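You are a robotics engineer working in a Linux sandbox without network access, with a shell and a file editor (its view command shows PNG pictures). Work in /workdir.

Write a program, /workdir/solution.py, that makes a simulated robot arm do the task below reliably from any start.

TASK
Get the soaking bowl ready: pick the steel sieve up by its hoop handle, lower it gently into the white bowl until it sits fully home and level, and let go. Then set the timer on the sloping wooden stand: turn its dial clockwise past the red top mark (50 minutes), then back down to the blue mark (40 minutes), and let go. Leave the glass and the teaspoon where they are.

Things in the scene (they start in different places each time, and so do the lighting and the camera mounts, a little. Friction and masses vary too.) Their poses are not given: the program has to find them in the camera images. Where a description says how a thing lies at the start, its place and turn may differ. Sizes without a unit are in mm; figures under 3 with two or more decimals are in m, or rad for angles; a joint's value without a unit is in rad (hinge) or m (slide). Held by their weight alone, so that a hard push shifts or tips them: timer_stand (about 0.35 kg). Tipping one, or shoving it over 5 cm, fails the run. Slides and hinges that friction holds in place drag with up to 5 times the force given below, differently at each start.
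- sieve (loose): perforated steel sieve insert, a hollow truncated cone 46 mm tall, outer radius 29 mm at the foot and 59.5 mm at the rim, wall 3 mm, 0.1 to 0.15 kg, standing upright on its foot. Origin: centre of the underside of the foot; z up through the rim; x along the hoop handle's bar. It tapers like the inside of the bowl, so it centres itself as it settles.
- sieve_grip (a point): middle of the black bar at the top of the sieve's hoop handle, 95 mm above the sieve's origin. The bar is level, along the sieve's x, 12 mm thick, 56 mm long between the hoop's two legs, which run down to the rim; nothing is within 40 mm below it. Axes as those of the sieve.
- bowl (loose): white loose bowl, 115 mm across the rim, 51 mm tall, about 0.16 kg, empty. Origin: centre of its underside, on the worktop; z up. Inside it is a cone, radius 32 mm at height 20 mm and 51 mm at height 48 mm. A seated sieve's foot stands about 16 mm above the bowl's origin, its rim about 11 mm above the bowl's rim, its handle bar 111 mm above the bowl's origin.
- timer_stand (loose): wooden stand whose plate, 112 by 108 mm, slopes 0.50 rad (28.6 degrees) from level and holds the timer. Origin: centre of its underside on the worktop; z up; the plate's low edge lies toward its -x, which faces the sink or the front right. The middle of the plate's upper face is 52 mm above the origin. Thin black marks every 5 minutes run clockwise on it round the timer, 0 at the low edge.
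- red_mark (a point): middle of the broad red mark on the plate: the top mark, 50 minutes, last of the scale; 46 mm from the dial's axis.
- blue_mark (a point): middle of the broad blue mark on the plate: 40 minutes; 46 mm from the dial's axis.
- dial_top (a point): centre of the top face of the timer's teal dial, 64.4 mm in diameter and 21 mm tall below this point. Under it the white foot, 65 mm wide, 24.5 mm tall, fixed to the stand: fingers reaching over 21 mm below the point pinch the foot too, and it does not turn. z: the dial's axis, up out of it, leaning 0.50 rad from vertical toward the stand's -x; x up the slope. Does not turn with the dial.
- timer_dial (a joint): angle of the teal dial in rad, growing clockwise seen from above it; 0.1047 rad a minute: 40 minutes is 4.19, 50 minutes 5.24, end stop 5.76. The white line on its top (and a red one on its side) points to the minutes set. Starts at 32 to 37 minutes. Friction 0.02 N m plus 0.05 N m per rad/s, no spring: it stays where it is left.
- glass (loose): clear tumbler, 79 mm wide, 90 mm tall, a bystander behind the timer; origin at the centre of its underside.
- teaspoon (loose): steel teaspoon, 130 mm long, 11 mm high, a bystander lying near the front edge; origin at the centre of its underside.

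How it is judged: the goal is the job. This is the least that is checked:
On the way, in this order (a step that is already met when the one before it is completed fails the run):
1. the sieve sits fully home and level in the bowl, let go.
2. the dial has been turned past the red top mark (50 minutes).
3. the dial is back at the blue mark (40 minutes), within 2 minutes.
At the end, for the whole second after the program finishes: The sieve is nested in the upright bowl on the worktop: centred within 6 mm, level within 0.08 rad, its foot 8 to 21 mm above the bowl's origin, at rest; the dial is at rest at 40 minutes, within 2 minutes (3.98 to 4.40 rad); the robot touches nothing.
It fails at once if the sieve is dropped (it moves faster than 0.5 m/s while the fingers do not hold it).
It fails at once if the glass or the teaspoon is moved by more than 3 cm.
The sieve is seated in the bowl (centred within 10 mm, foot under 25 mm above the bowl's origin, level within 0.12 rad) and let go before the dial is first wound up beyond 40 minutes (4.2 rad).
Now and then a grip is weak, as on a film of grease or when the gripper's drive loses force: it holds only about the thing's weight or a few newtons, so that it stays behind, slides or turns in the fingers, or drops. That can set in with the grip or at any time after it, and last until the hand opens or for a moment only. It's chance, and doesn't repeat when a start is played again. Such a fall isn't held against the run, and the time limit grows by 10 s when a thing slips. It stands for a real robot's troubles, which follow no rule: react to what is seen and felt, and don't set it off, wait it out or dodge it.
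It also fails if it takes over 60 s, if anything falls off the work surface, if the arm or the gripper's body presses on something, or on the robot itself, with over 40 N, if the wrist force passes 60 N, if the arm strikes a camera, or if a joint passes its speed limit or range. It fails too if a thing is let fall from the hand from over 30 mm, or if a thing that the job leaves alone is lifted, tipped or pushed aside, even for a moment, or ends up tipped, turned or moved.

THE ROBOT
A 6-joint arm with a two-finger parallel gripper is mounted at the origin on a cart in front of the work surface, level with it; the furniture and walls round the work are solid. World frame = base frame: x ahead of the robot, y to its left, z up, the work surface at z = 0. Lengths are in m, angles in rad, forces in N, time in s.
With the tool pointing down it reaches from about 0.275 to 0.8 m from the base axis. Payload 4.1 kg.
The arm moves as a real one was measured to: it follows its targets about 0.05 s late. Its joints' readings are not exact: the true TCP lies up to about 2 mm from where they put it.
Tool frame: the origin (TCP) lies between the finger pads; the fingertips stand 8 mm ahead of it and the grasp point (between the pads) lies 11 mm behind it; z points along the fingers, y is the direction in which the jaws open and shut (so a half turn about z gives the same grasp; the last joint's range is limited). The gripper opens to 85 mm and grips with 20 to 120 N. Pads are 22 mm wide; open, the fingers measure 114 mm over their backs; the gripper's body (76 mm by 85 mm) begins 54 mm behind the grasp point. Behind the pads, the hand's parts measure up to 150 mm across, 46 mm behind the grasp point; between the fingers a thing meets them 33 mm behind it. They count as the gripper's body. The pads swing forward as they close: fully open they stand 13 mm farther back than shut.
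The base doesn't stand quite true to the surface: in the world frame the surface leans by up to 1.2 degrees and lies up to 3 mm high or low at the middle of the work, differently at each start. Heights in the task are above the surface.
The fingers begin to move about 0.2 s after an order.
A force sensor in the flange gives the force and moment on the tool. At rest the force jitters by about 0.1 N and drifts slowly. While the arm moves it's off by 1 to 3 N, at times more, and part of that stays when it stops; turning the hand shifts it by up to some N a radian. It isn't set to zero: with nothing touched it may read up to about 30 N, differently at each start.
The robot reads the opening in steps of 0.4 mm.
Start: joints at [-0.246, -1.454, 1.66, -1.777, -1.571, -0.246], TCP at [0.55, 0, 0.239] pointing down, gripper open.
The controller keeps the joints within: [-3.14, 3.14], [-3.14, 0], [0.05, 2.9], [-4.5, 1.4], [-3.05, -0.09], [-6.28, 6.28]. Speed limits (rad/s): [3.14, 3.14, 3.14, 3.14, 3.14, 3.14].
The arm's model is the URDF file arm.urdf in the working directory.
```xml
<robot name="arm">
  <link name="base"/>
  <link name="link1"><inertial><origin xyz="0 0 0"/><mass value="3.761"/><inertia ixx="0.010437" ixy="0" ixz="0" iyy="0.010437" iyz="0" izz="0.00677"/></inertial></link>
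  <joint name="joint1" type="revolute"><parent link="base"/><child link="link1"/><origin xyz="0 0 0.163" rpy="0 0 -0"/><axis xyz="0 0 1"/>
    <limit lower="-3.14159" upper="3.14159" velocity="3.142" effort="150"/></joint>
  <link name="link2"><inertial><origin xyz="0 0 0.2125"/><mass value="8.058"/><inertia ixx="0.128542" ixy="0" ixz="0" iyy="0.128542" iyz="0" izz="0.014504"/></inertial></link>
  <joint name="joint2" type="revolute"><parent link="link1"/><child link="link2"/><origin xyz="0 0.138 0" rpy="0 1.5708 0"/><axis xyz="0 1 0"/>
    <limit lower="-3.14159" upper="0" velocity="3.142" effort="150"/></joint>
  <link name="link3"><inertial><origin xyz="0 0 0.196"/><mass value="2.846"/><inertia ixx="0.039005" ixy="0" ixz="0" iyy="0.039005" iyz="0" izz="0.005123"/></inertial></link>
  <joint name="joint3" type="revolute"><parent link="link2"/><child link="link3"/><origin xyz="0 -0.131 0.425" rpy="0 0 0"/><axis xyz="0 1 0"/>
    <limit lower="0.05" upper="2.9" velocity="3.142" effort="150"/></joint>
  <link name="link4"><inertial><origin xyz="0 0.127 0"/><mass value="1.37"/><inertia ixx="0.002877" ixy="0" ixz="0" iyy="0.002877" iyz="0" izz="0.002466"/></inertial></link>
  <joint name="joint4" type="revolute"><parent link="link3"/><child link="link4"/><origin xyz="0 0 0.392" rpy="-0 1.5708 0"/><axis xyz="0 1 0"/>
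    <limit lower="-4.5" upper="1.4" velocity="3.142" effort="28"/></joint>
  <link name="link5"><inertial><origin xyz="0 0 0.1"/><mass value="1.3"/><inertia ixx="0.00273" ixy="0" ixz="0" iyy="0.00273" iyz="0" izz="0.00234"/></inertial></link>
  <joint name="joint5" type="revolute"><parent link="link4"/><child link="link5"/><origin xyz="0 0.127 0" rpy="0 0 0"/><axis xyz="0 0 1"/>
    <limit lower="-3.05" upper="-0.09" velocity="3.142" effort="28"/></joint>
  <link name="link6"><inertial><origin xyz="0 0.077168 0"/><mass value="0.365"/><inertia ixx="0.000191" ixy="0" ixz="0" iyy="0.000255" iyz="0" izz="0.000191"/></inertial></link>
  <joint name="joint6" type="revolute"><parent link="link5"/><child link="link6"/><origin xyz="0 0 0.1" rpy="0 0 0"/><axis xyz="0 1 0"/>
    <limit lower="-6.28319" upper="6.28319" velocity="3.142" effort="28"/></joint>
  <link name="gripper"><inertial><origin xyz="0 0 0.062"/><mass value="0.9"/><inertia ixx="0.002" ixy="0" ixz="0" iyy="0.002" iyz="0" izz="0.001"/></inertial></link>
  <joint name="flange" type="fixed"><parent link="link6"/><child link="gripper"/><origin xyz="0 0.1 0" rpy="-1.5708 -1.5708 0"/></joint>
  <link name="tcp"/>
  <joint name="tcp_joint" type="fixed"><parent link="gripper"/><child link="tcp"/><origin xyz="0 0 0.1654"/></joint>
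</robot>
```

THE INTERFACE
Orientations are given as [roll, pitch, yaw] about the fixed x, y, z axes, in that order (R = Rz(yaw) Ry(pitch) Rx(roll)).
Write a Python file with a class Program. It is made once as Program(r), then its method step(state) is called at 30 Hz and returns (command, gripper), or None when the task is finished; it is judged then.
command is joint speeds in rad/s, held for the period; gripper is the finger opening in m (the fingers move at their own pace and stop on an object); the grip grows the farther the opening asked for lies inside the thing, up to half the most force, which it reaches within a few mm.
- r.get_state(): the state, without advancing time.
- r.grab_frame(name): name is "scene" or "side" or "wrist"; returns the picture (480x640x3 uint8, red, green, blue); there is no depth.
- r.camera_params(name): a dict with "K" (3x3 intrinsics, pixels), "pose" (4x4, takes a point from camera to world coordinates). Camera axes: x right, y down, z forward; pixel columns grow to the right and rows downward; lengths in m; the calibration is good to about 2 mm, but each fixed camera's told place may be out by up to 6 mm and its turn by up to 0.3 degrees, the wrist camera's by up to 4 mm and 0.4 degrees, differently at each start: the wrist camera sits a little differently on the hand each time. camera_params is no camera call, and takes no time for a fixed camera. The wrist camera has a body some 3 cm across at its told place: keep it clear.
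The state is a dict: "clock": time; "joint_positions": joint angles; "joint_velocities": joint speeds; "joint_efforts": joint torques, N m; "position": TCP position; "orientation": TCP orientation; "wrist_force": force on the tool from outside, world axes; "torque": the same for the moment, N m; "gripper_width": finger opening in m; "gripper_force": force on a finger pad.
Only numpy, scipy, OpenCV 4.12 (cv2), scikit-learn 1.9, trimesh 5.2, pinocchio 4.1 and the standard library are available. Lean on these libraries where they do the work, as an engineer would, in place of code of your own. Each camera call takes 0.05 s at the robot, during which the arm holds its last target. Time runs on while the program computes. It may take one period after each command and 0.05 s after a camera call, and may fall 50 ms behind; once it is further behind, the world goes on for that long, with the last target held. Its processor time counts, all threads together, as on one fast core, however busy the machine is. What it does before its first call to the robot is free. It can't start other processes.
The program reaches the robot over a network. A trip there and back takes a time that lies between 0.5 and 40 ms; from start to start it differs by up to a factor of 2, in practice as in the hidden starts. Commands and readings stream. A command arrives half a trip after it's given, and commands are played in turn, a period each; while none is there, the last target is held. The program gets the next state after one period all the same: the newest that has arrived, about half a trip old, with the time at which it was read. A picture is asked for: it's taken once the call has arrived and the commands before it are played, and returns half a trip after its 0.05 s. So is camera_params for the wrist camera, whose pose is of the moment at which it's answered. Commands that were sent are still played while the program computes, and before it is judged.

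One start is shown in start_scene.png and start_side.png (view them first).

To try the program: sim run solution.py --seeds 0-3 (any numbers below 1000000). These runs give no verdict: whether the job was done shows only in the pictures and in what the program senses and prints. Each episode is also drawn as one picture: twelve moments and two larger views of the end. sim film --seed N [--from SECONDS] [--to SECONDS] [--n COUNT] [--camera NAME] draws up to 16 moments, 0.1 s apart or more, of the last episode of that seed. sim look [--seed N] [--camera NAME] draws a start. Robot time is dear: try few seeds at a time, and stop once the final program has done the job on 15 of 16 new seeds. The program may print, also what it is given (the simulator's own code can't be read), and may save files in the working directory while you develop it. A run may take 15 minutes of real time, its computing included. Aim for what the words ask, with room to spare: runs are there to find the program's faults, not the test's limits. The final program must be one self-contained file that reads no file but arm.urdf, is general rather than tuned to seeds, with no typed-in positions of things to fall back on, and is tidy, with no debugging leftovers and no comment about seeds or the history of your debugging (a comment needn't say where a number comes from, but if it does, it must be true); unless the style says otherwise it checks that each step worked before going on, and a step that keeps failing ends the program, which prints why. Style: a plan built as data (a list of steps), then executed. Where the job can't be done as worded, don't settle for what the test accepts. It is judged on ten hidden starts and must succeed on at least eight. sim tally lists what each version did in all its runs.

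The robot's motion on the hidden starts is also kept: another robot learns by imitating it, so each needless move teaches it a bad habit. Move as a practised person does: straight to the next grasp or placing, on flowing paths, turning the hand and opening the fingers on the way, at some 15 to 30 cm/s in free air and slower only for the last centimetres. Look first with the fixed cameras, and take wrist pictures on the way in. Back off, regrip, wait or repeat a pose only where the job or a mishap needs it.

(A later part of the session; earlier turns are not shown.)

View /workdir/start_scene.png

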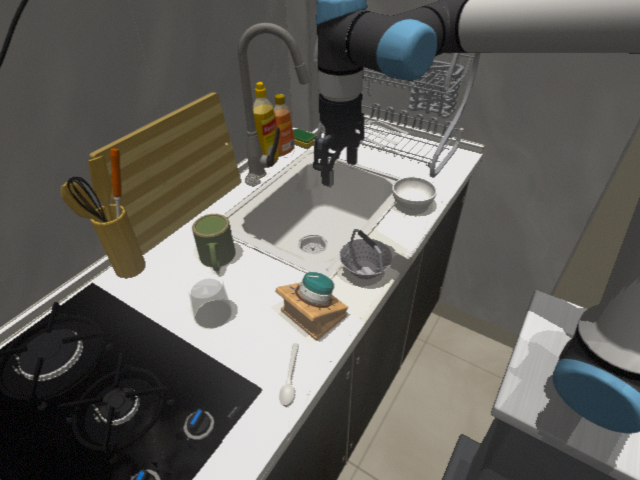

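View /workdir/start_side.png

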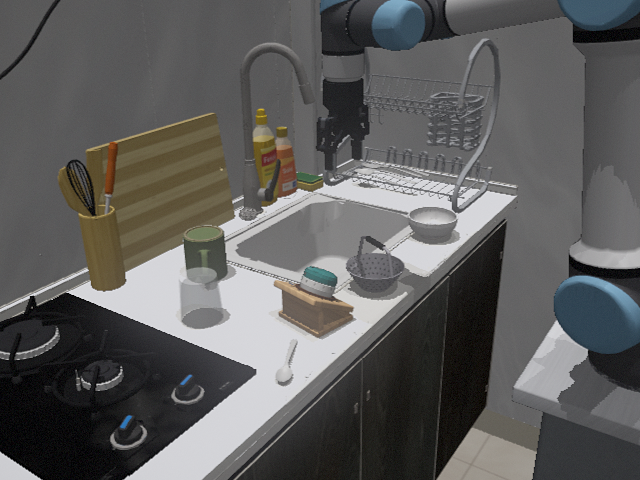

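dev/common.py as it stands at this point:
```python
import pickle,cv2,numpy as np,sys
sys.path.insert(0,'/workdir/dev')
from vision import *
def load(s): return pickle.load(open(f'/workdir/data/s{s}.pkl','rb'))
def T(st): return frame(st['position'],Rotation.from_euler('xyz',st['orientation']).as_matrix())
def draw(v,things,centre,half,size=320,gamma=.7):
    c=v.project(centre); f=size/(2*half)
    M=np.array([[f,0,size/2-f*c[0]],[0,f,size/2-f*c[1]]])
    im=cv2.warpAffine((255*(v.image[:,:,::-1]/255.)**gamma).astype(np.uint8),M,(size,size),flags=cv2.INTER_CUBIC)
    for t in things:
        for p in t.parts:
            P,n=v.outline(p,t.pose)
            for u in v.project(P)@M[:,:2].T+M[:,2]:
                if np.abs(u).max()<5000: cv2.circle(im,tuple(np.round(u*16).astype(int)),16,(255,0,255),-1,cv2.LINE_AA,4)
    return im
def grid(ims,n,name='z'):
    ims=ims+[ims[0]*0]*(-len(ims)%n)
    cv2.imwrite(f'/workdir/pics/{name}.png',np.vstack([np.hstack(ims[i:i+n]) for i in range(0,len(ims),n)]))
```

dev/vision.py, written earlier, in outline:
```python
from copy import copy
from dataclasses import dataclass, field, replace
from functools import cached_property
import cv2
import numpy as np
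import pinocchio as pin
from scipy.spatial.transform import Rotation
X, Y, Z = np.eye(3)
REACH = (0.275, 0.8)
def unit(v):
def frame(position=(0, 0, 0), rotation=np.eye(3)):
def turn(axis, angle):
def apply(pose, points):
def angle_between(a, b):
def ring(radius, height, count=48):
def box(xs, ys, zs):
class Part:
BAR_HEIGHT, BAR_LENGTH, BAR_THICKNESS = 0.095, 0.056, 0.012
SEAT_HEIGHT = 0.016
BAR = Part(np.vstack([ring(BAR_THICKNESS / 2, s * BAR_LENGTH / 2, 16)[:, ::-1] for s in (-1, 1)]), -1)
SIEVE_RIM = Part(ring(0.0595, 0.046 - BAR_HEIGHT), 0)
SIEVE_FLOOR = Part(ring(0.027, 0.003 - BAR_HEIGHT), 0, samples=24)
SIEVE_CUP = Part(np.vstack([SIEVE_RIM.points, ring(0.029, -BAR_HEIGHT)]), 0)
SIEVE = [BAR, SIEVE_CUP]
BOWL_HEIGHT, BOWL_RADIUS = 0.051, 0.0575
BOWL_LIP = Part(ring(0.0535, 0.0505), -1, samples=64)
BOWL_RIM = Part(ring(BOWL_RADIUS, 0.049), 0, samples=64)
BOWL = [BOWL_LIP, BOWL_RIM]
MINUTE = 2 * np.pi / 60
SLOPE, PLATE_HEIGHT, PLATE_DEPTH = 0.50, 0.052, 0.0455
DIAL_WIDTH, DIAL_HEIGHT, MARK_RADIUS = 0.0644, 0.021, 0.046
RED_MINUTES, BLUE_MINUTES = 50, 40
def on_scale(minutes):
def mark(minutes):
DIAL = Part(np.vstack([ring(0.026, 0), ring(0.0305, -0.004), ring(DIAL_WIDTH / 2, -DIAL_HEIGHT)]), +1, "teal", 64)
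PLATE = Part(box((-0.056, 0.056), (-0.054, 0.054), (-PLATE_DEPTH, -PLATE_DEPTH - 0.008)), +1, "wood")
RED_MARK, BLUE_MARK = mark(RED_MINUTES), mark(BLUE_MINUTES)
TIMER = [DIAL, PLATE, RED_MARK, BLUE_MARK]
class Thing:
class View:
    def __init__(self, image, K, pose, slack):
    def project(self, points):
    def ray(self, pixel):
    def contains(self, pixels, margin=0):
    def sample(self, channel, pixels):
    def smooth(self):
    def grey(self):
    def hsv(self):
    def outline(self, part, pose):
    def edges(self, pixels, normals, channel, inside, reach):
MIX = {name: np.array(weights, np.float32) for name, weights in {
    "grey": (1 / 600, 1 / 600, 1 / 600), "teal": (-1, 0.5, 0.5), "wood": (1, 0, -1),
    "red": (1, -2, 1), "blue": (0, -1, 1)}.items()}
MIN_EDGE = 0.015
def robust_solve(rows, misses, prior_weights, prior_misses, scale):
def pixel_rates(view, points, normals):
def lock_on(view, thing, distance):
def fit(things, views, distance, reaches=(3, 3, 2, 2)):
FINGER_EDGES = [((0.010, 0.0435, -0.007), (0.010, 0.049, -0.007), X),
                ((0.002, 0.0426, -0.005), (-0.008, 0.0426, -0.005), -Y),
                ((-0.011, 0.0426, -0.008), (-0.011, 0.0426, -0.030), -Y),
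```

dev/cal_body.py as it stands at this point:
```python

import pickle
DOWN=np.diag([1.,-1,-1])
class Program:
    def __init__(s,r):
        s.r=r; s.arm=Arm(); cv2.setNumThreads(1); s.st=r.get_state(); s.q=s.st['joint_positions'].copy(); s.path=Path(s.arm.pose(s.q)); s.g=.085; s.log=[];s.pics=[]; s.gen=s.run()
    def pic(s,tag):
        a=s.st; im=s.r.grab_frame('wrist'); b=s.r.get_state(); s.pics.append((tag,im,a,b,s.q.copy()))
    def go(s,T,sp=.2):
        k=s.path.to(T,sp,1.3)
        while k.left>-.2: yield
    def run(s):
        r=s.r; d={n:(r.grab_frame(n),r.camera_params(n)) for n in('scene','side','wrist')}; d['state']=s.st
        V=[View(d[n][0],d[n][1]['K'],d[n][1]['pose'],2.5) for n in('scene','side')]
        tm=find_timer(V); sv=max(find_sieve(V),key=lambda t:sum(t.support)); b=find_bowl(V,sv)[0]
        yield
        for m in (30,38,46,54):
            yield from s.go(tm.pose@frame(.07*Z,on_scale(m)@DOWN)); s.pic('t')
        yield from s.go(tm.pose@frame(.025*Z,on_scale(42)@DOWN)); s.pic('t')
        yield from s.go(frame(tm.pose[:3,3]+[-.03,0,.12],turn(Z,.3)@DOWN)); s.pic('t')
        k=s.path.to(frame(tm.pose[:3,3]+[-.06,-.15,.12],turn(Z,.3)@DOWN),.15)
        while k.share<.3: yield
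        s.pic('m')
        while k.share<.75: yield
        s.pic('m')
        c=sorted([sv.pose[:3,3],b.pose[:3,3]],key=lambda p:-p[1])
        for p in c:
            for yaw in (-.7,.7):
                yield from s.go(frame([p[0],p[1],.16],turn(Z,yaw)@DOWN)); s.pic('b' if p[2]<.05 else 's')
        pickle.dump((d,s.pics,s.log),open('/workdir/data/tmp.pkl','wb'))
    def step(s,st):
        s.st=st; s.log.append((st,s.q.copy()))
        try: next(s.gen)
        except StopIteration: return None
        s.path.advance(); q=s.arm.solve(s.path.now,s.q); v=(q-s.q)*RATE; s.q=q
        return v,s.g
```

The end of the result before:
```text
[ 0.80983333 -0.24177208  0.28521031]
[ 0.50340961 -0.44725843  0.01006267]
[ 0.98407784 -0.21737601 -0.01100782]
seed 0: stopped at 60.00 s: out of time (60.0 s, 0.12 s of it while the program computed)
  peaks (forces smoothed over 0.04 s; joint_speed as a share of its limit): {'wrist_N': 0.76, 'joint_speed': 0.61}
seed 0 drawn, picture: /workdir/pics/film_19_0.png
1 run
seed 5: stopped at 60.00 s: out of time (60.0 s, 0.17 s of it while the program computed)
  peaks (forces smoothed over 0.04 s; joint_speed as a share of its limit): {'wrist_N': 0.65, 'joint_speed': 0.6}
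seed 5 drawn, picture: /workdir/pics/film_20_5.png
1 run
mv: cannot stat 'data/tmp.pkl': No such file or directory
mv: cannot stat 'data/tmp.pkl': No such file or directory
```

```bash
cd /workdir/dev; python - <<'E'
s=open('cal_body.py').read()
s=s.replace("while k.left>-.2: yield","while k.left>0: yield\n        for _ in range(6): yield")
open('cal_body.py','w').write(s)
E
cat > mock.py <<'E'
import sys,pickle,importlib.util,numpy as np
sp=importlib.util.spec_from_file_location('m',sys.argv[1]);m=importlib.util.module_from_spec(sp);sys.modules['m']=m;sp.loader.exec_module(m)
d=pickle.load(open(f'/workdir/data/s{sys.argv[2]}.pkl','rb'))
class R:
    st=dict(d['state'])
    def get_state(s): return dict(s.st)
    def grab_frame(s,n): return d[n][0]
    def camera_params(s,n): return d[n][1]
r=R();p=m.Program(r)
for i in range(1800):
    o=p.step(r.get_state())
    if o is None: break
    r.st['joint_positions']=r.st['joint_positions']+o[0]/30;r.st['clock']+=1/30
print('ended',i/30)
E
cat vision.py motion.py cal_body.py > cal.py; cd ..; python dev/mock.py dev/cal.py 0 | tee /dev/stderr | grep -q 'ended [12]' && for s in 0 5; do rm -f data/tmp.pkl; sim run dev/cal.py --seeds $s; mv data/tmp.pkl data/cal$s.pkl; done
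```

```text
seed 0: ran (13.67 s, 0.1 s of it while the program computed)
  peaks (forces smoothed over 0.04 s; joint_speed as a share of its limit): {'wrist_N': 3.73, 'joint_speed': 0.64}
seed 0 drawn, picture: /workdir/pics/film_21_0.png
1 run
seed 5: ran (13.99 s, 0.17 s of it while the program computed)
  peaks (forces smoothed over 0.04 s; joint_speed as a share of its limit): {'wrist_N': 3.55, 'joint_speed': 0.64}
seed 5 drawn, picture: /workdir/pics/film_22_5.png
1 run
ended 11.466666666666667
```

```bash
cd /workdir/dev; cat > c1.py <<'E'
from common import *
np.set_printoptions(precision=4,suppress=True,linewidth=200)
ims=[]
for s in (0,5):
    d,pics,log=pickle.load(open(f'../data/cal{s}.pkl','rb'))
    for tag,im,a,b,q in pics:
        print(tag,a['clock'],b['clock'],b['clock']-a['clock'],(b['joint_positions']-q)*1000,(b['position']-a['position'])*1000)
    ims+=[cv2.resize(p[1][:,:,::-1],(480,360),interpolation=cv2.INTER_AREA) for p in pics]
    if s==0:
      for st,q in log[::8]: print('%.2f'%st['clock'],st['wrist_force'].round(1),st['torque'].round(3))
grid(ims[:12],4)
E
python c1.py
```

View /workdir/pics/z.png

```text
t 1.6333 1.6833 0.050000000000000044 [ 0.0067  0.0265 -0.0067 -0.0022 -0.001   0.0088] [-0.0045  0.0012  0.0151]
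t 2.55 2.6083 0.05830000000000002 [ 0.0072  0.0026 -0.0075 -0.0006 -0.0038  0.0067] [-0.0027  0.0007 -0.0011]
t 3.475 3.525 0.04999999999999982 [ 0.0073  0.0029 -0.0089 -0.0084 -0.0049  0.0033] [0. 0. 0.]
t 4.3917 4.45 0.05830000000000002 [ 0.0071  0.0032 -0.0099 -0.0044 -0.0035 -0.0004] [0. 0. 0.]
t 5.6167 5.6667 0.04999999999999982 [ 0.0125  0.0041 -0.0098 -0.0056  0.0037  0.0112] [ 0.0027 -0.0077  0.0138]
t 6.4 6.45 0.04999999999999982 [ 0.0884 -0.0106 -0.0156 -0.0072 -0.0072  0.0127] [ 0.0162 -0.0639 -0.033 ]
m 6.85 6.9083 0.05830000000000002 [ 1.0312  0.6392 -0.8036  0.2508 -0.4031  1.7715] [-1.6689 -8.7509  0.017 ]
m 7.2083 7.2583 0.04999999999999982 [ 1.721   0.6605 -0.8907  0.1481 -0.3909  2.5813] [-1.5018 -7.8865  0.0358]
b 8.2583 8.3167 0.058400000000000674 [-0.0015 -0.0049 -0.0051 -0.0092  0.0048  0.0149] [ 0.0013  0.0118 -0.0057]
b 9.6167 9.6667 0.05000000000000071 [ 0.0102 -0.0055 -0.0151 -0.0029 -0.0054  0.0105] [-0.0012 -0.0029 -0.    ]
s 10.9667 11.025 0.05830000000000091 [-0.0129  0.0086 -0.0061  0.0012  0.0047  0.0155] [0.0017 0.015  0.0072]
s 12.325 12.375 0.05000000000000071 [ 0.0106  0.008  -0.0044 -0.0036 -0.0043 -0.0011] [ 0.0028  0.006  -0.0064]
0.00 [  4.3   8.1 -13.5] [ 0.148 -0.108 -0.017]
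0.53 [  3.    8.6 -13.8] [ 0.055 -0.013 -0.015]
0.80 [ -0.6   8.1 -12.6] [-0.19   0.244  0.022]
1.07 [ -3.3   6.9 -12.5] [-0.634  0.314  0.068]
1.33 [ -4.7   4.2 -13.4] [-0.899  0.212  0.063]
1.60 [ -4.6   3.9 -13. ] [-0.925  0.226  0.079]
1.92 [ -3.4   4.5 -11.9] [-0.902  0.217  0.07 ]
2.18 [ -1.9   7.1 -10.6] [-0.825  0.198  0.024]
2.45 [ -0.2   7.4 -10.6] [-0.831  0.176  0.008]
2.77 [  0.8   7.6 -10.9] [-0.81   0.174  0.005]
3.04 [ 4.1  7.6 -9. ] [-0.796  0.117 -0.055]
3.31 [  6.3   6.6 -10. ] [-0.815  0.089 -0.076]
3.62 [  6.2   6.3 -10.4] [-0.831  0.084 -0.077]
3.89 [  9.1   4.9 -11.1] [-0.847  0.052 -0.121]
4.16 [ 10.3   1.4 -11.8] [-0.883  0.027 -0.16 ]
4.48 [ 10.3   2.3 -11.8] [-0.902  0.026 -0.143]
4.75 [  9.5   2.5 -10.3] [-0.884  0.032 -0.142]
5.02 [  7.6   5.7 -10. ] [-0.818  0.066 -0.09 ]
5.28 [  4.5   7.3 -10.2] [-0.809  0.118 -0.044]
5.55 [ 3.3  7.3 -9.2] [-0.803  0.127 -0.039]
5.87 [  3.6   5.7 -12.1] [-0.848  0.043 -0.06 ]
6.13 [  0.9   9.8 -11.1] [ 0.293  0.006 -0.02 ]
6.40 [  1.9   8.2 -13.8] [ 0.149 -0.08  -0.02 ]
6.72 [  2.1   8.8 -13.2] [ 0.26  -0.072 -0.021]
7.04 [  1.8   8.5 -12.9] [ 0.191 -0.065 -0.013]
7.36 [  3.    8.9 -12.6] [ 0.221 -0.159 -0.011]
7.62 [  4.5   8.1 -14.4] [ 0.124 -0.13  -0.018]
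7.89 [  8.4   6.5 -13.5] [ 0.086 -0.117 -0.009]
8.16 [  9.1   5.6 -13.4] [ 0.125 -0.2   -0.003]
8.48 [  8.8   5.6 -13.1] [ 0.117 -0.198 -0.016]
8.75 [  7.1   7.8 -13.5] [ 0.153 -0.15  -0.013]
9.02 [  2.2   8.3 -13.2] [ 0.154 -0.058 -0.011]
9.28 [ -0.3   7.5 -13.3] [ 0.134 -0.019 -0.02 ]
9.55 [ -1.1   7.3 -13.6] [ 0.126 -0.013 -0.021]
9.87 [ -1.    8.6 -14. ] [ 0.275 -0.018 -0.012]
10.13 [  3.    9.1 -15.1] [ 0.206 -0.073 -0.011]
10.40 [  5.9   7.7 -13.1] [ 0.1  -0.15 -0.01]
10.67 [  9.2   4.5 -12.7] [-0.006 -0.188 -0.01 ]
10.93 [  8.9   5.5 -13.6] [ 0.118 -0.176 -0.003]
11.26 [  7.8   5.6 -13.3] [ 0.122 -0.171 -0.   ]
11.53 [  5.2   7.8 -14.1] [ 0.166 -0.127 -0.015]
11.79 [  1.3   8.1 -13.8] [ 0.157 -0.056 -0.012]
12.06 [ -0.8   8.  -13.8] [ 0.143 -0.015 -0.009]
12.32 [ -1.2   7.6 -13.6] [ 0.146 -0.015 -0.025]
t 1.875 1.925 0.050000000000000044 [ 0.0068  0.0259 -0.0037  0.0146 -0.0008  0.0167] [-0.0007 -0.0064  0.012 ]
t 2.7917 2.85 0.05830000000000002 [-0.0048  0.002   0.0077  0.0035 -0.0037  0.0149] [0. 0. 0.]
t 3.7167 3.7667 0.050000000000000266 [-0.0045  0.0024  0.0063  0.0073 -0.0052  0.0118] [0. 0. 0.]
t 4.6333 4.6917 0.058399999999999785 [-0.0047 -0.0092  0.0051  0.0114 -0.0044  0.0081] [ 0.0001 -0.      0.0064]
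t 5.8583 5.9083 0.04999999999999982 [ 0.0093  0.0118  0.0032  0.0098 -0.0072  0.012 ] [ 0.0001 -0.0028  0.005 ]
t 6.6417 6.7 0.05830000000000002 [ 0.0789 -0.0192  0.0017  0.0085 -0.0073  0.0032] [ 0.0194 -0.0721 -0.0383]
m 7.1 7.15 0.05000000000000071 [ 2.28    1.4105 -1.5673  0.3274 -0.3672  2.7083] [-1.5816 -8.0604 -0.0018]
m 7.45 7.5083 0.05830000000000002 [ 0.9513  0.5042 -0.6487  0.1107 -0.415   1.9316] [-1.601 -8.335  0.037]
s 8.5083 8.5583 0.049999999999998934 [-0.0272  0.0111 -0.0022  0.0081  0.0049  0.0011] [0.0056 0.0104 0.0113]
s 9.8583 9.9167 0.058400000000000674 [-0.0036 -0.0015 -0.0002  0.0023 -0.0056  0.0088] [ 0.0038 -0.0047  0.0055]
b 11.2833 11.3333 0.049999999999998934 [-0.0328  0.0132 -0.001   0.0154  0.0047  0.0075] [0.0071 0.0194 0.0115]
b 12.6333 12.6917 0.058400000000000674 [-0.0094  0.0006  0.0007 -0.0012  0.0079  0.0149] [-0.0008 -0.0079  0.0012]
```

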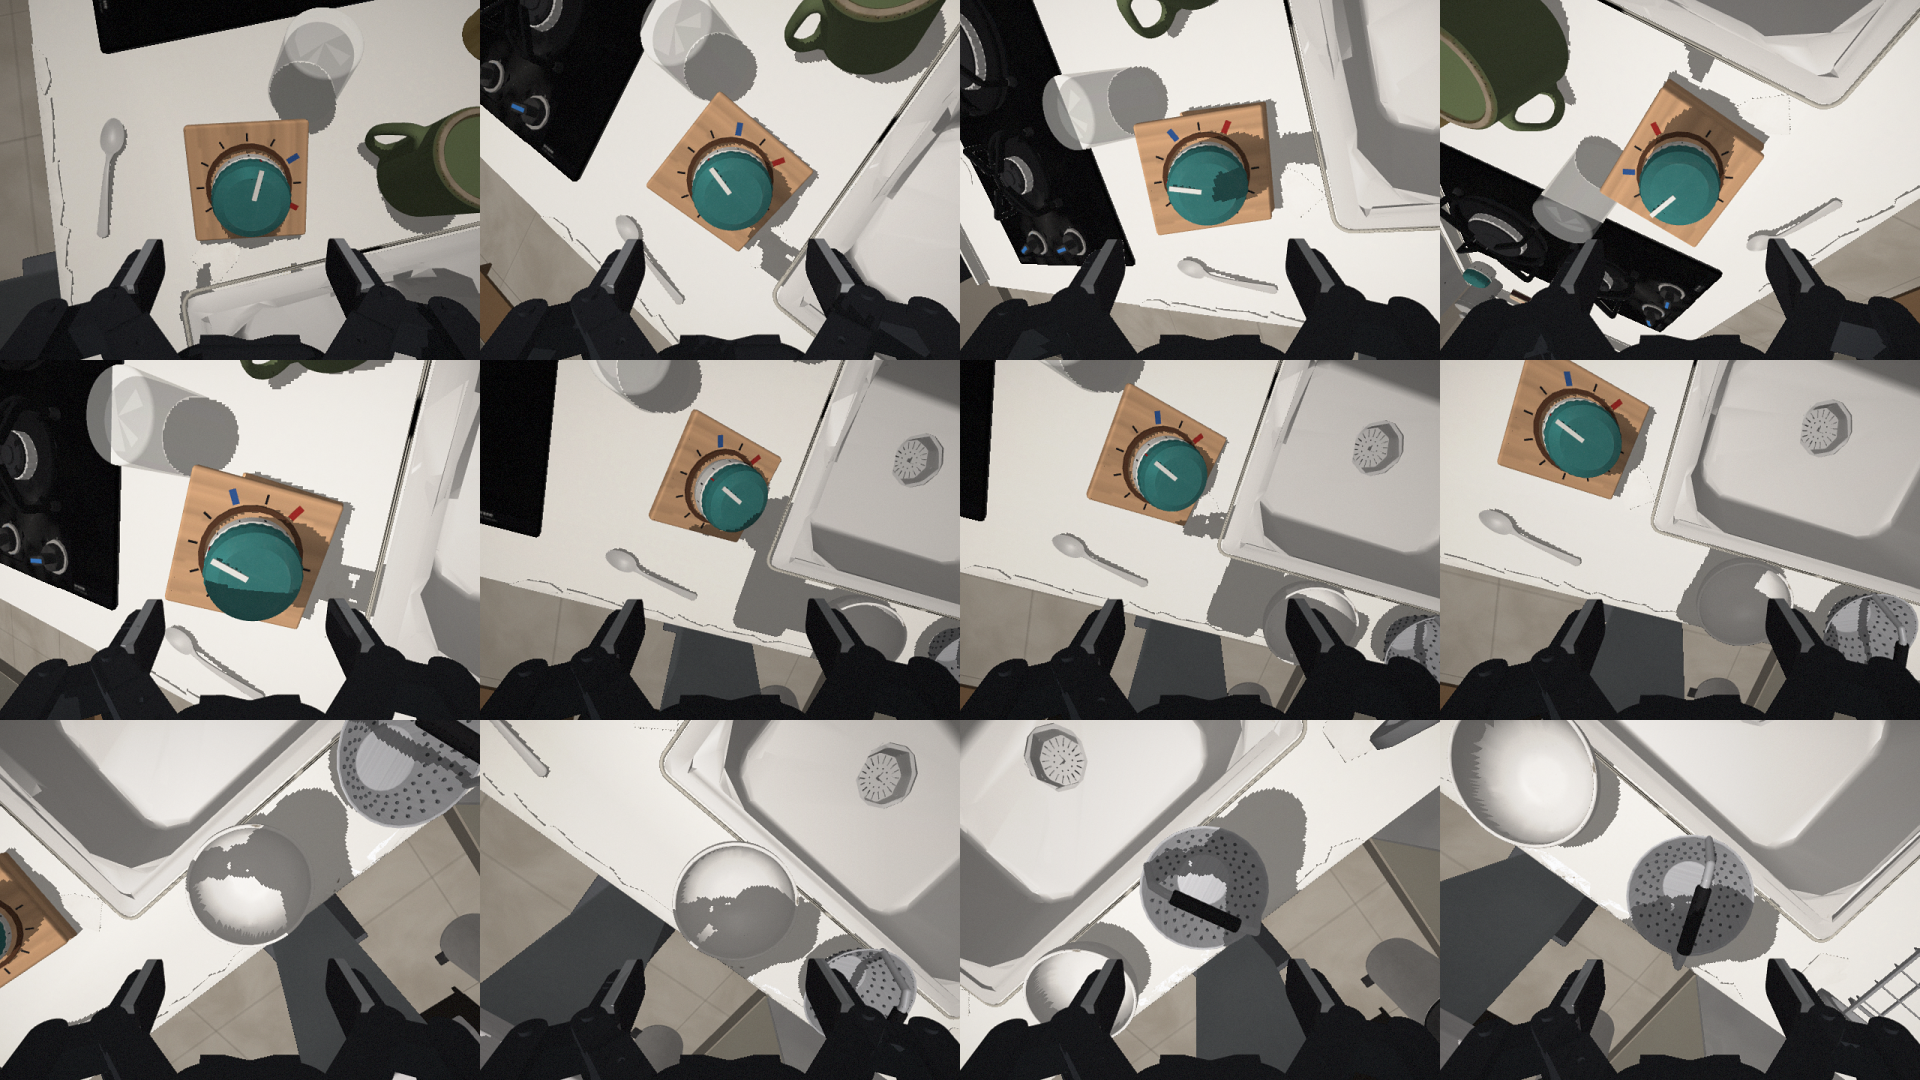

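```bash
cd /workdir/dev; cat > c2.py <<'E'
from common import *
from scipy.optimize import least_squares
import vision as vs
np.set_printoptions(precision=2,suppress=True,linewidth=200)
ims=[]
for s in (0,5):
    d,pics,log=pickle.load(open(f'../data/cal{s}.pkl','rb'))
    K=d['wrist'][1]['K']; told=np.linalg.inv(T(d['state']))@d['wrist'][1]['pose']
    m=true_mount(d['wrist'][0],K,told); print('finger',(m-told)[:3,3]*1e3)
    V=[View(d[n][0],d[n][1]['K'],d[n][1]['pose'],2.5) for n in('scene','side')]+[View(d['wrist'][0],K,T(d['state'])@m,.7)]
    tm=find_timer(V[:2]); sv=max(find_sieve(V),key=lambda t:sum(t.support)); fit([tm,sv],V,.02); b=find_bowl(V,sv)[0]; fit([tm,sv,b],V,.01)
    th={'t':tm,'s':sv,'b':b}
    obs=[(k,d['wrist'][0],T(d['state'])) for k in 'tsb']+[(p[0],p[1],T(p[3])) for p in pics if p[0]!='m']
    # per picture fits, then the mount that makes them agree
    for it in range(3):
        E=[]
        for k,im,H in obs:
            v=View(im,K,H@m,1e-3); t=replace(th[k]); fit([t],[v],.01,(4,3,2,2,2))
            for part in t.parts:
                if part is PLATE: continue
                P,n=v.outline(part,t.pose); uv=v.project(P); e,f=v.edges(uv,n,part.channel,part.inside,2); f&=v.contains(uv,3)
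                E.append((k,H,apply(np.linalg.inv(t.pose),P)[f],n[f],(uv+e[:,None]*n)[f],part))
            if it==2:
                print(k,t.pose[:3,3]*1e3,t.pose[:3,2]*100,np.array(t.support)); ims.append(draw(v,[t],apply(t.pose,(.04 if k=='b' else -.03)*Z),120))
        def dl(x): return frame(x[:3]*1e-3,pin.exp3(x[3:6]*1e-2))
        parts=[BAR,SIEVE_CUP,BOWL_LIP,BOWL_RIM,DIAL,RED_MARK,BLUE_MARK]
        def res(x):
            M=dl(x)@m; Kf=K.copy(); Kf[0,0]*=1+x[31]*.01; Kf[1,1]*=1+x[31]*.01; r=[]
            for k,H,P,n,uv,part in E:
                i=6+6*'tsb'.index(k); W=apply(th[k].pose@dl(x[i:i+6]),P); v=View(None,Kf,H@M,1)
                j=[q is part for q in parts].index(True)
                r.append(((v.project(W)-uv)*n).sum(1)+x[24+j]*1e-3*K[0,0]/np.linalg.norm(W-v.pose[:3,3],axis=1))
            return np.concatenate(r+[x[3:6]*1,x[21:24]*.5,[x[31]*FK]])
        FK=1.
        o=least_squares(res,np.zeros(32),loss='cauchy',f_scale=.7); x=o.x
        m=dl(x)@m
        for i,k in enumerate('tsb'): th[k].pose=th[k].pose@dl(x[6+6*i:12+6*i])
        print('mount',(m-told)[:3,3]*1e3,np.degrees(pin.log3(m[:3,:3]@told[:3,:3].T)),'grow',x[24:31],'f',x[31],'mad',np.median(abs(o.fun)))
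    print({k:(t.pose[:3,3]*1e3,t.pose[:3,2]*100) for k,t in th.items()})
    print('finger given true mount',(true_mount(d['wrist'][0],K,m)-m)[:3,3]*1e3)
    for tag,im,a,bb,q in pics:
        if tag=='m':
            v=View(im,K,T(bb)@m,1e-3);t=replace(tm);fit([t],[v],.015,(4,3,2,2,2)); print('moving: err',(t.pose-tm.pose)[:3,3]*1e3,'b-a',(bb['position']-a['position'])*1e3)
    pickle.dump((m,th),open(f'../data/calres{s}.pkl','wb'))
grid(ims,6)
E
python c2.py
```

View /workdir/pics/z.png

```text
finger [-0.02  0.31  3.25]
mount [ 3.19  0.79 -5.5 ] [-0.24 -0.06  0.66] grow [-0.08 -0.6   1.15  0.77 -0.69  0.64  0.72] f 2.2882874736244236 mad 0.3450663707939512
mount [ 2.51  0.83 -4.67] [-0.18  0.06  0.6 ] grow [-0.06 -1.7  -0.35 -1.18 -0.79  0.64  0.69] f 2.133819145751176 mad 0.41269470895032767
t [629.18 132.27  98.38] [ -8.19 -48.73  86.94] [0.72 0.77 0.82 0.8 ]
s [ 497.34 -244.71   94.23] [  0.86  -0.34 100.  ] [0.94 0.8 ]
b [494.98 -69.11   2.78] [-2.6   1.12 99.96] [0.44 0.78]
t [627.05 130.5   97.45] [ -7.69 -48.67  87.02] [0.61 0.98 0.24 0.47]
t [627.92 130.24  97.7 ] [ -8.05 -48.63  87.01] [0.58 0.98 0.47 0.55]
t [627.15 130.73  95.72] [ -8.39 -48.69  86.94] [0.73 0.52 0.68 0.53]
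t [627.48 130.06  96.26] [ -8.05 -48.35  87.16] [0.67 0.71 0.53 0.5 ]
t [627.23 130.15  96.77] [ -8.08 -48.69  86.97] [0.73 0.54 0.4  0.5 ]
t [629.   131.53  97.21] [ -8.1  -48.55  87.05] [0.47 0.81 0.4  0.33]
b [495.47 -68.28   3.03] [-2.81  0.77 99.96] [0.34 0.75]
b [498.89 -67.07   4.79] [-2.67  0.71 99.96] [0.44 0.8 ]
s [ 498.22 -237.46   95.05] [ 1.02 -0.09 99.99] [0.92 0.73]
s [ 498.14 -238.74   94.43] [ 0.93 -0.43 99.99] [0.94 0.69]
mount [ 2.39  0.75 -4.76] [-0.2   0.09  0.59] grow [-0.06 -1.77 -0.21 -1.07 -0.81  0.64  0.68] f 2.155756371790923 mad 0.4053413368274761
{'t': (array([627.21, 130.63,  95.92]), array([ -7.95, -48.85,  86.89])), 's': (array([ 498.59, -237.88,   96.33]), array([  0.95,  -0.24, 100.  ])), 'b': (array([495.  , -67.91,   2.31]), array([ 2.1 ,  1.24, 99.97]))}
finger given true mount [-2.48  0.    7.49]
moving: err [ 0.33 -6.01  0.88] b-a [-1.67 -8.75  0.02]
moving: err [ 0.33 -5.81  1.28] b-a [-1.5  -7.89  0.04]
finger [-4.91  0.52  0.77]
mount [-3.45  1.   -4.78] [0.03 0.03 0.35] grow [-0.07 -1.46  1.67  1.37 -0.98  0.6   0.72] f 0.7313317444966656 mad 0.42148166745815197
mount [-4.85  0.71 -2.65] [0.   0.2  0.19] grow [-0.08 -1.04  0.45  0.12 -1.03  0.6   0.72] f -0.03824892023115414 mad 0.43349902427090026
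t [567.11 194.25  90.96] [ -1.02 -49.17  87.07] [0.61 0.66 0.53 0.56]
s [495.71 -27.78  88.22] [-0.03 -1.61 99.99] [1.   0.81]
b [ 485.27 -283.39   -7.5 ] [ 0.15 -1.64 99.99] [0.29 0.92]
t [567.37 193.05  90.81] [ -0.8  -49.37  86.96] [0.62 1.   0.47 0.37]
t [567.5  193.35  91.51] [ -0.72 -49.2   87.06] [0.58 0.9  0.5  0.42]
t [565.54 194.8   89.58] [ -1.28 -49.33  86.98] [0.69 0.56 0.63 0.58]
t [566.86 194.99  91.25] [ -1.05 -49.38  86.95] [0.61 0.62 0.47 0.39]
t [565.45 193.89  90.13] [ -1.24 -49.31  86.99] [0.61 0.56 0.5  0.5 ]
t [567.81 192.5   91.26] [ -1.11 -49.12  87.1 ] [0.52 0.88 0.53 0.35]
s [496.57 -25.2   88.91] [-0.03 -1.57 99.99] [0.94 0.73]
s [498.1  -27.63  92.52] [-0.15 -1.66 99.99] [0.96 0.92]
b [ 484.16 -276.45  -11.21] [ 0.18 -1.49 99.99] [0.31 0.77]
b [ 484.17 -278.94  -10.67] [ 0.29 -1.53 99.99] [0.33 0.83]
mount [-3.21  1.37 -5.63] [0.1  0.02 0.36] grow [-0.07 -0.94 -1.24 -1.76 -1.02  0.6   0.71] f 1.2125252172046224 mad 0.36391716786313977
{'t': (array([567.53, 191.89,  94.66]), array([ -0.83, -49.28,  87.01])), 's': (array([498.64, -26.86,  95.32]), array([-0.02, -1.4 , 99.99])), 'b': (array([ 484.74, -277.01,   -3.33]), array([ 2.44, -2.12, 99.95]))}
finger given true mount [-1.5   0.    5.93]
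moving: err [-0.46 -6.84 -0.97] b-a [-1.58 -8.06 -0.  ]
moving: err [-0.19 -4.9  -0.56] b-a [-1.6  -8.33  0.04]
```

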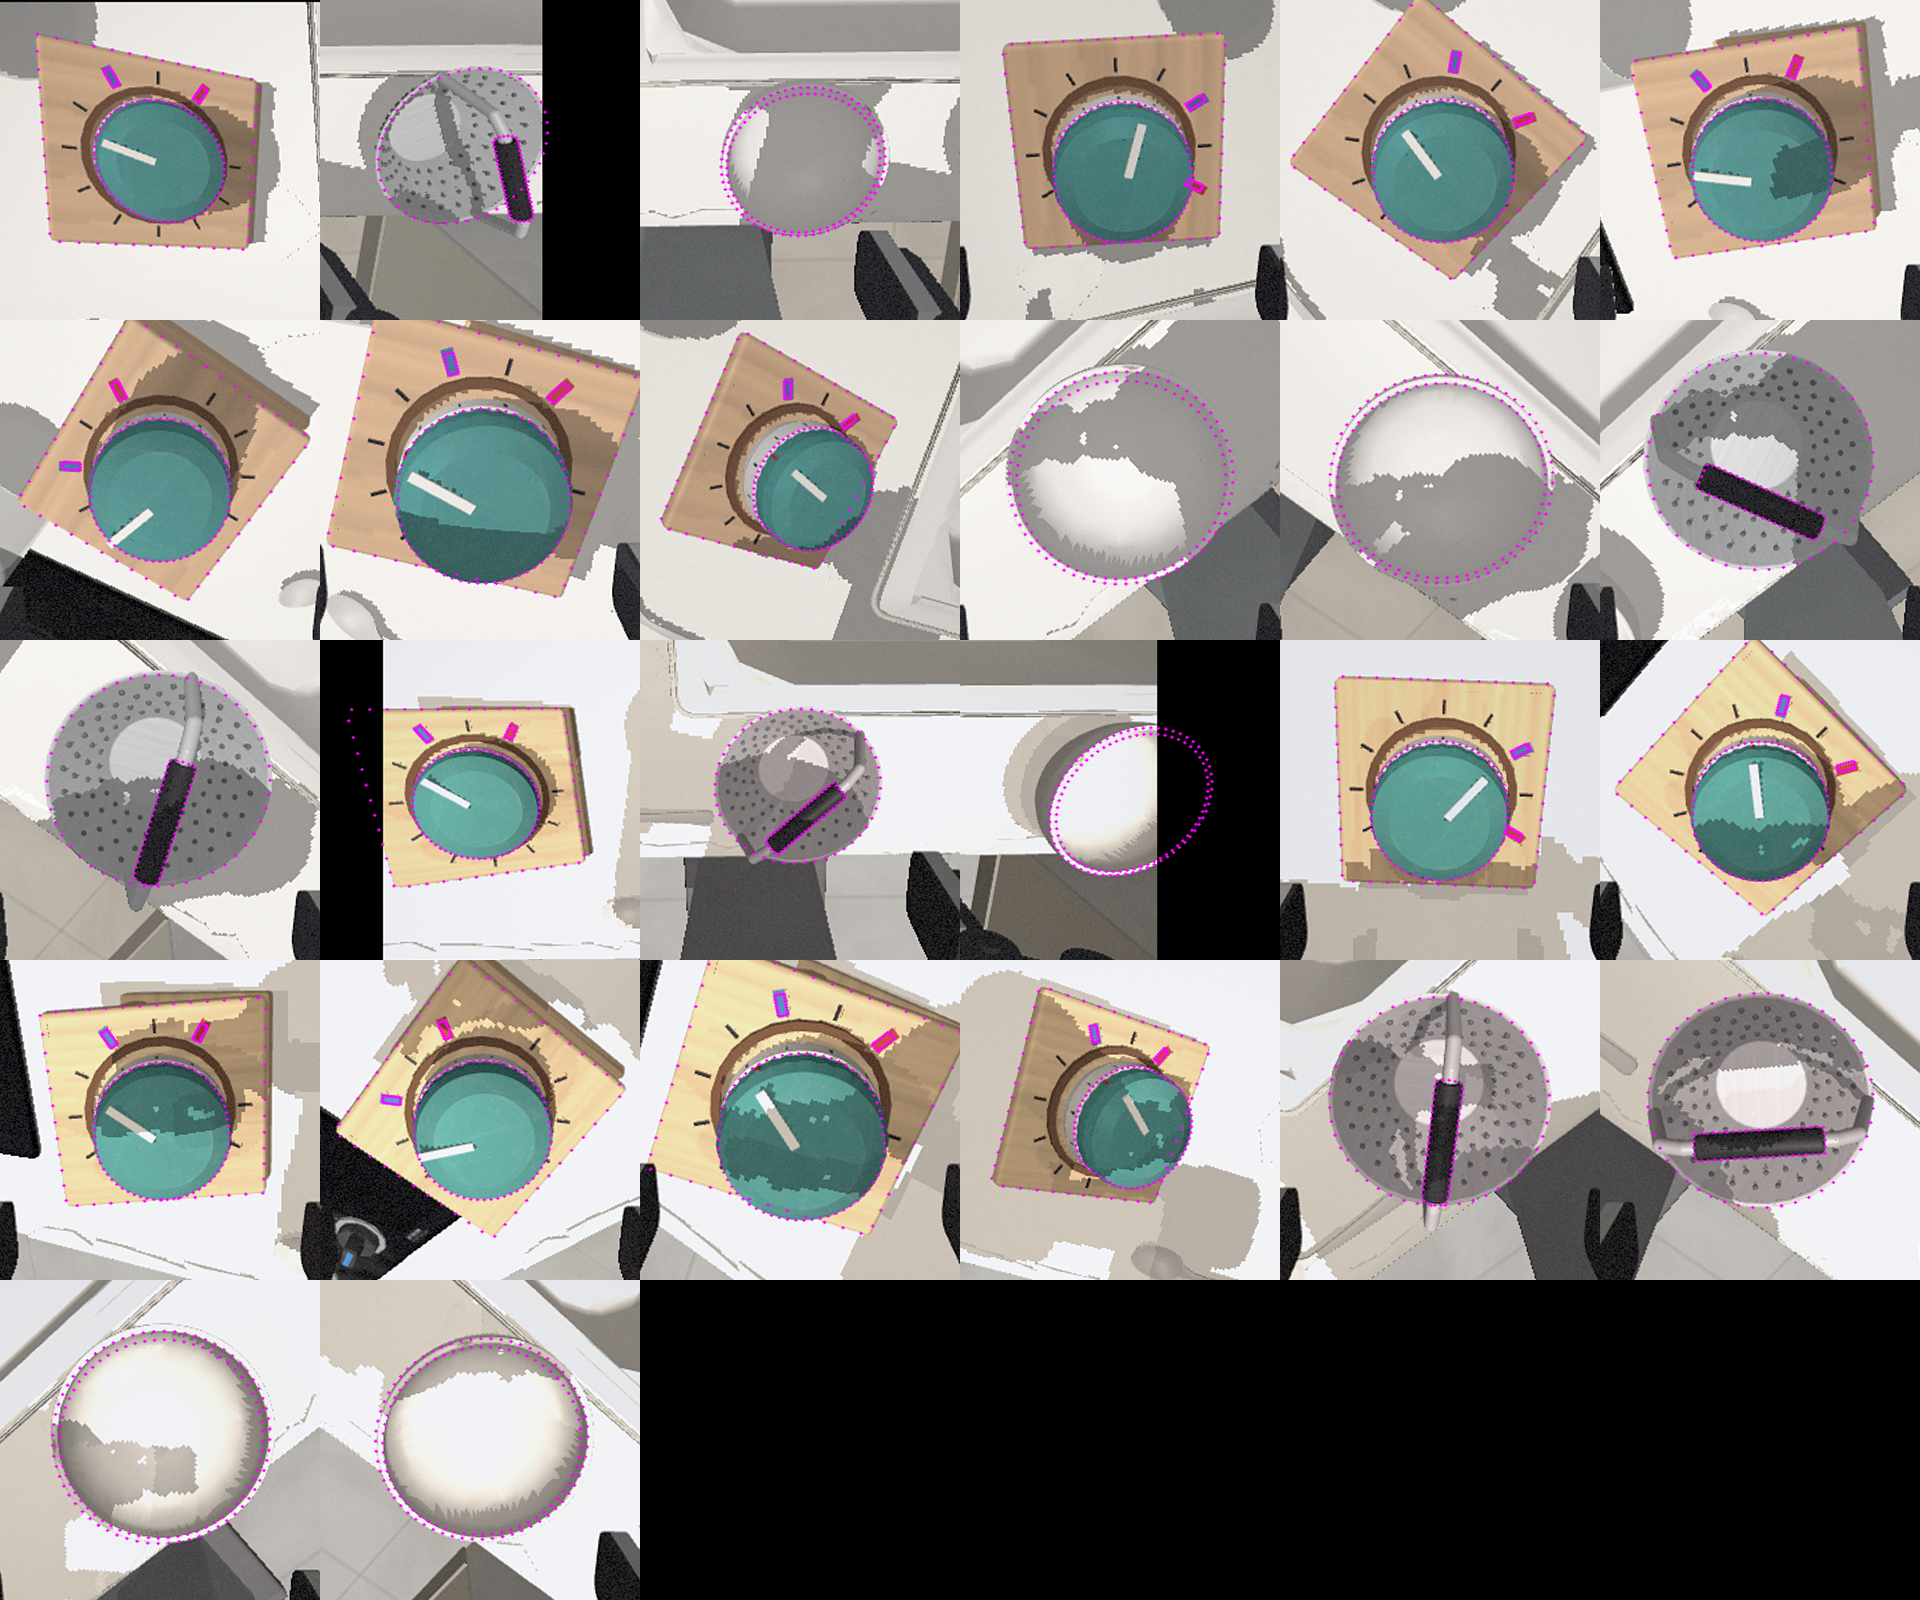

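```bash
cd /workdir/dev; cat > c3.py <<'E'
from common import *
from scipy.optimize import least_squares
np.set_printoptions(precision=2,suppress=True,linewidth=200)
def dl(x): return frame(x[:3]*1e-3,pin.exp3(x[3:6]*1e-2))
def tick(m): return Part(box((.0425,.0495),(-.0006,.0006),(-PLATE_DEPTH,))@on_scale(m).T,-1,samples=12)
for s in (0,5):
    d,pics,log=pickle.load(open(f'../data/cal{s}.pkl','rb')); m0,th=pickle.load(open(f'../data/calres{s}.pkl','rb'))
    K=d['wrist'][1]['K']; told=np.linalg.inv(T(d['state']))@d['wrist'][1]['pose']
    obs=[(k,d['wrist'][0],T(d['state'])) for k in 'ts']+[(p[0],p[1],T(p[3])) for p in pics if p[0] in 'ts']
    pts=[];E=[]
    for k,im,H in obs:
        v=View(im,K,H@m0,1e-3); t=replace(th[k]); fit([t],[v],.01,(4,3,2,2,2))
        if k=='s':
            for j,part in enumerate(t.parts):
                P,n=v.outline(part,t.pose); uv=v.project(P); e,f=v.edges(uv,n,part.channel,part.inside,2); f&=v.contains(uv,3)
                E.append((H,apply(np.linalg.inv(t.pose),P)[f],n[f],(uv+e[:,None]*n)[f],j))
        else:
            g=im.astype(float)[:,:,1] 
            for mm in range(0,55,5):
                P=on_scale(mm)@[.046,0,-PLATE_DEPTH]; uv=v.project(apply(t.pose,P))
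                hull=cv2.convexHull(v.project(apply(t.pose,np.vstack([DIAL.points,ring(.034,-.03)]))).astype(np.float32))
                Q=v.project(apply(t.pose,box((.0412,.053),(-.004,.004),(-PLATE_DEPTH,))@on_scale(mm).T))
                if not v.contains(Q,3).all() or max(cv2.pointPolygonTest(hull,tuple(map(float,q)),False) for q in Q)>0: continue
                mk=np.zeros(g.shape,np.uint8); cv2.fillConvexPoly(mk,np.round(Q[[0,1,3,2]]*16).astype(np.int32),1,8,4)
                yy,xx=np.nonzero(mk); val=g[yy,xx] if mm!=40 else im[yy,xx,0].astype(float); hi=np.percentile(val,80); lo=val.min(); w=np.clip((hi-val)/(hi-lo)-.25,0,.5)
                pts.append((H,P,np.array([xx@w,yy@w])/w.sum()))
    for FK,DK in((100,100),(.01,100),(.01,.01)):
        def res(x):
            M=dl(x)@told; r=[]
            def pr(H,W):
                u=(View(None,K,H@M,1).project(W)-K[:2,2])/K[0,0]
                return u*(1+.01*x[20]+.01*x[21]*(u**2).sum(-1,keepdims=True))*K[0,0]+K[:2,2]
            for H,P,uv in pts: r.append(2*(pr(H,apply(th['t'].pose@dl(x[6:12]),P))-uv))
            for H,P,n,uv,j in E:
                W=apply(th['s'].pose@dl(x[12:18]),P); r.append(((pr(H,W)-uv)*n).sum(1)+x[18+j]*1e-3*K[0,0]/np.linalg.norm(W-(H@M)[:3,3],axis=1))
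            return np.concatenate(r+[x[3:6]*1,[x[20]*FK,x[21]*DK]])
        o=least_squares(res,np.zeros(22),loss='soft_l1',f_scale=.7); x=o.x; m=dl(x)@told
        sd=np.sqrt(np.diag(np.linalg.inv(o.jac.T@o.jac)))*.6
        print(s,len(pts),'mount',(m-told)[:3,3]*1e3,np.degrees(x[3:6]*.01),'grow',x[18:20],'f,k1',x[20:],'+-',sd[20:],'cost %.1f'%o.cost,'mad %.2f'%np.median(abs(o.fun)),'z',(th['t'].pose@dl(x[6:12]))[2,3]*1e3,(th['s'].pose@dl(x[12:18]))[2,3]*1e3)
        print('    finger given true mount',(true_mount(d['wrist'][0],K,m)-m)[:3,3]*1e3)
        if FK==100: pickle.dump(m,open(f'../data/mount{s}.pkl','wb'))
E
python c3.py
```

```text
0 51 mount [3.69 4.07 2.94] [ 0.51 -0.35  0.67] grow [-0.07 -1.09] f,k1 [0. 0.] +- [0.01 0.01] cost 183.6 mad 0.52 z 90.20752127104656 91.6737377579812
    finger given true mount [-2.96 -1.5   0.96]
0 51 mount [ 10.25   2.25 -17.41] [ 0.09 -0.4   0.65] grow [ 0.09 -0.9 ] f,k1 [6.87 0.  ] +- [0.6  0.01] cost 158.0 mad 0.53 z 92.65496806831717 94.01764384495769
    finger given true mount [0.31 0.75 3.2 ]
0 51 mount [ 10.22   2.23 -17.36] [ 0.08 -0.4   0.64] grow [ 0.09 -0.89] f,k1 [6.83 0.06] +- [0.63 0.24] cost 157.9 mad 0.54 z 92.66589013233576 94.03594413660912
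    finger given true mount [0.31 0.78 3.17]
5 48 mount [-3.39 -0.37 -3.6 ] [-0.09  0.15  0.03] grow [-0.04 -0.76] f,k1 [0. 0.] +- [0.01 0.01] cost 177.8 mad 0.56 z 92.03363744870903 94.2575213377982
    finger given true mount [-1.61  1.    3.78]
5 48 mount [ -0.86  -0.21 -10.65] [-0.09  0.06  0.11] grow [-0.   -0.79] f,k1 [2.46 0.  ] +- [0.56 0.01] cost 174.1 mad 0.60 z 92.7762802999017 94.95120645920662
    finger given true mount [-1.11  1.42  5.98]
5 48 mount [-2.97  0.84 -6.41] [0.12 0.16 0.2 ] grow [ 0.01 -0.5 ] f,k1 [0.04 2.77] +- [0.72 0.46] cost 169.1 mad 0.54 z 92.85371865541686 95.34746899087195
    finger given true mount [-2.    0.5   6.55]
```

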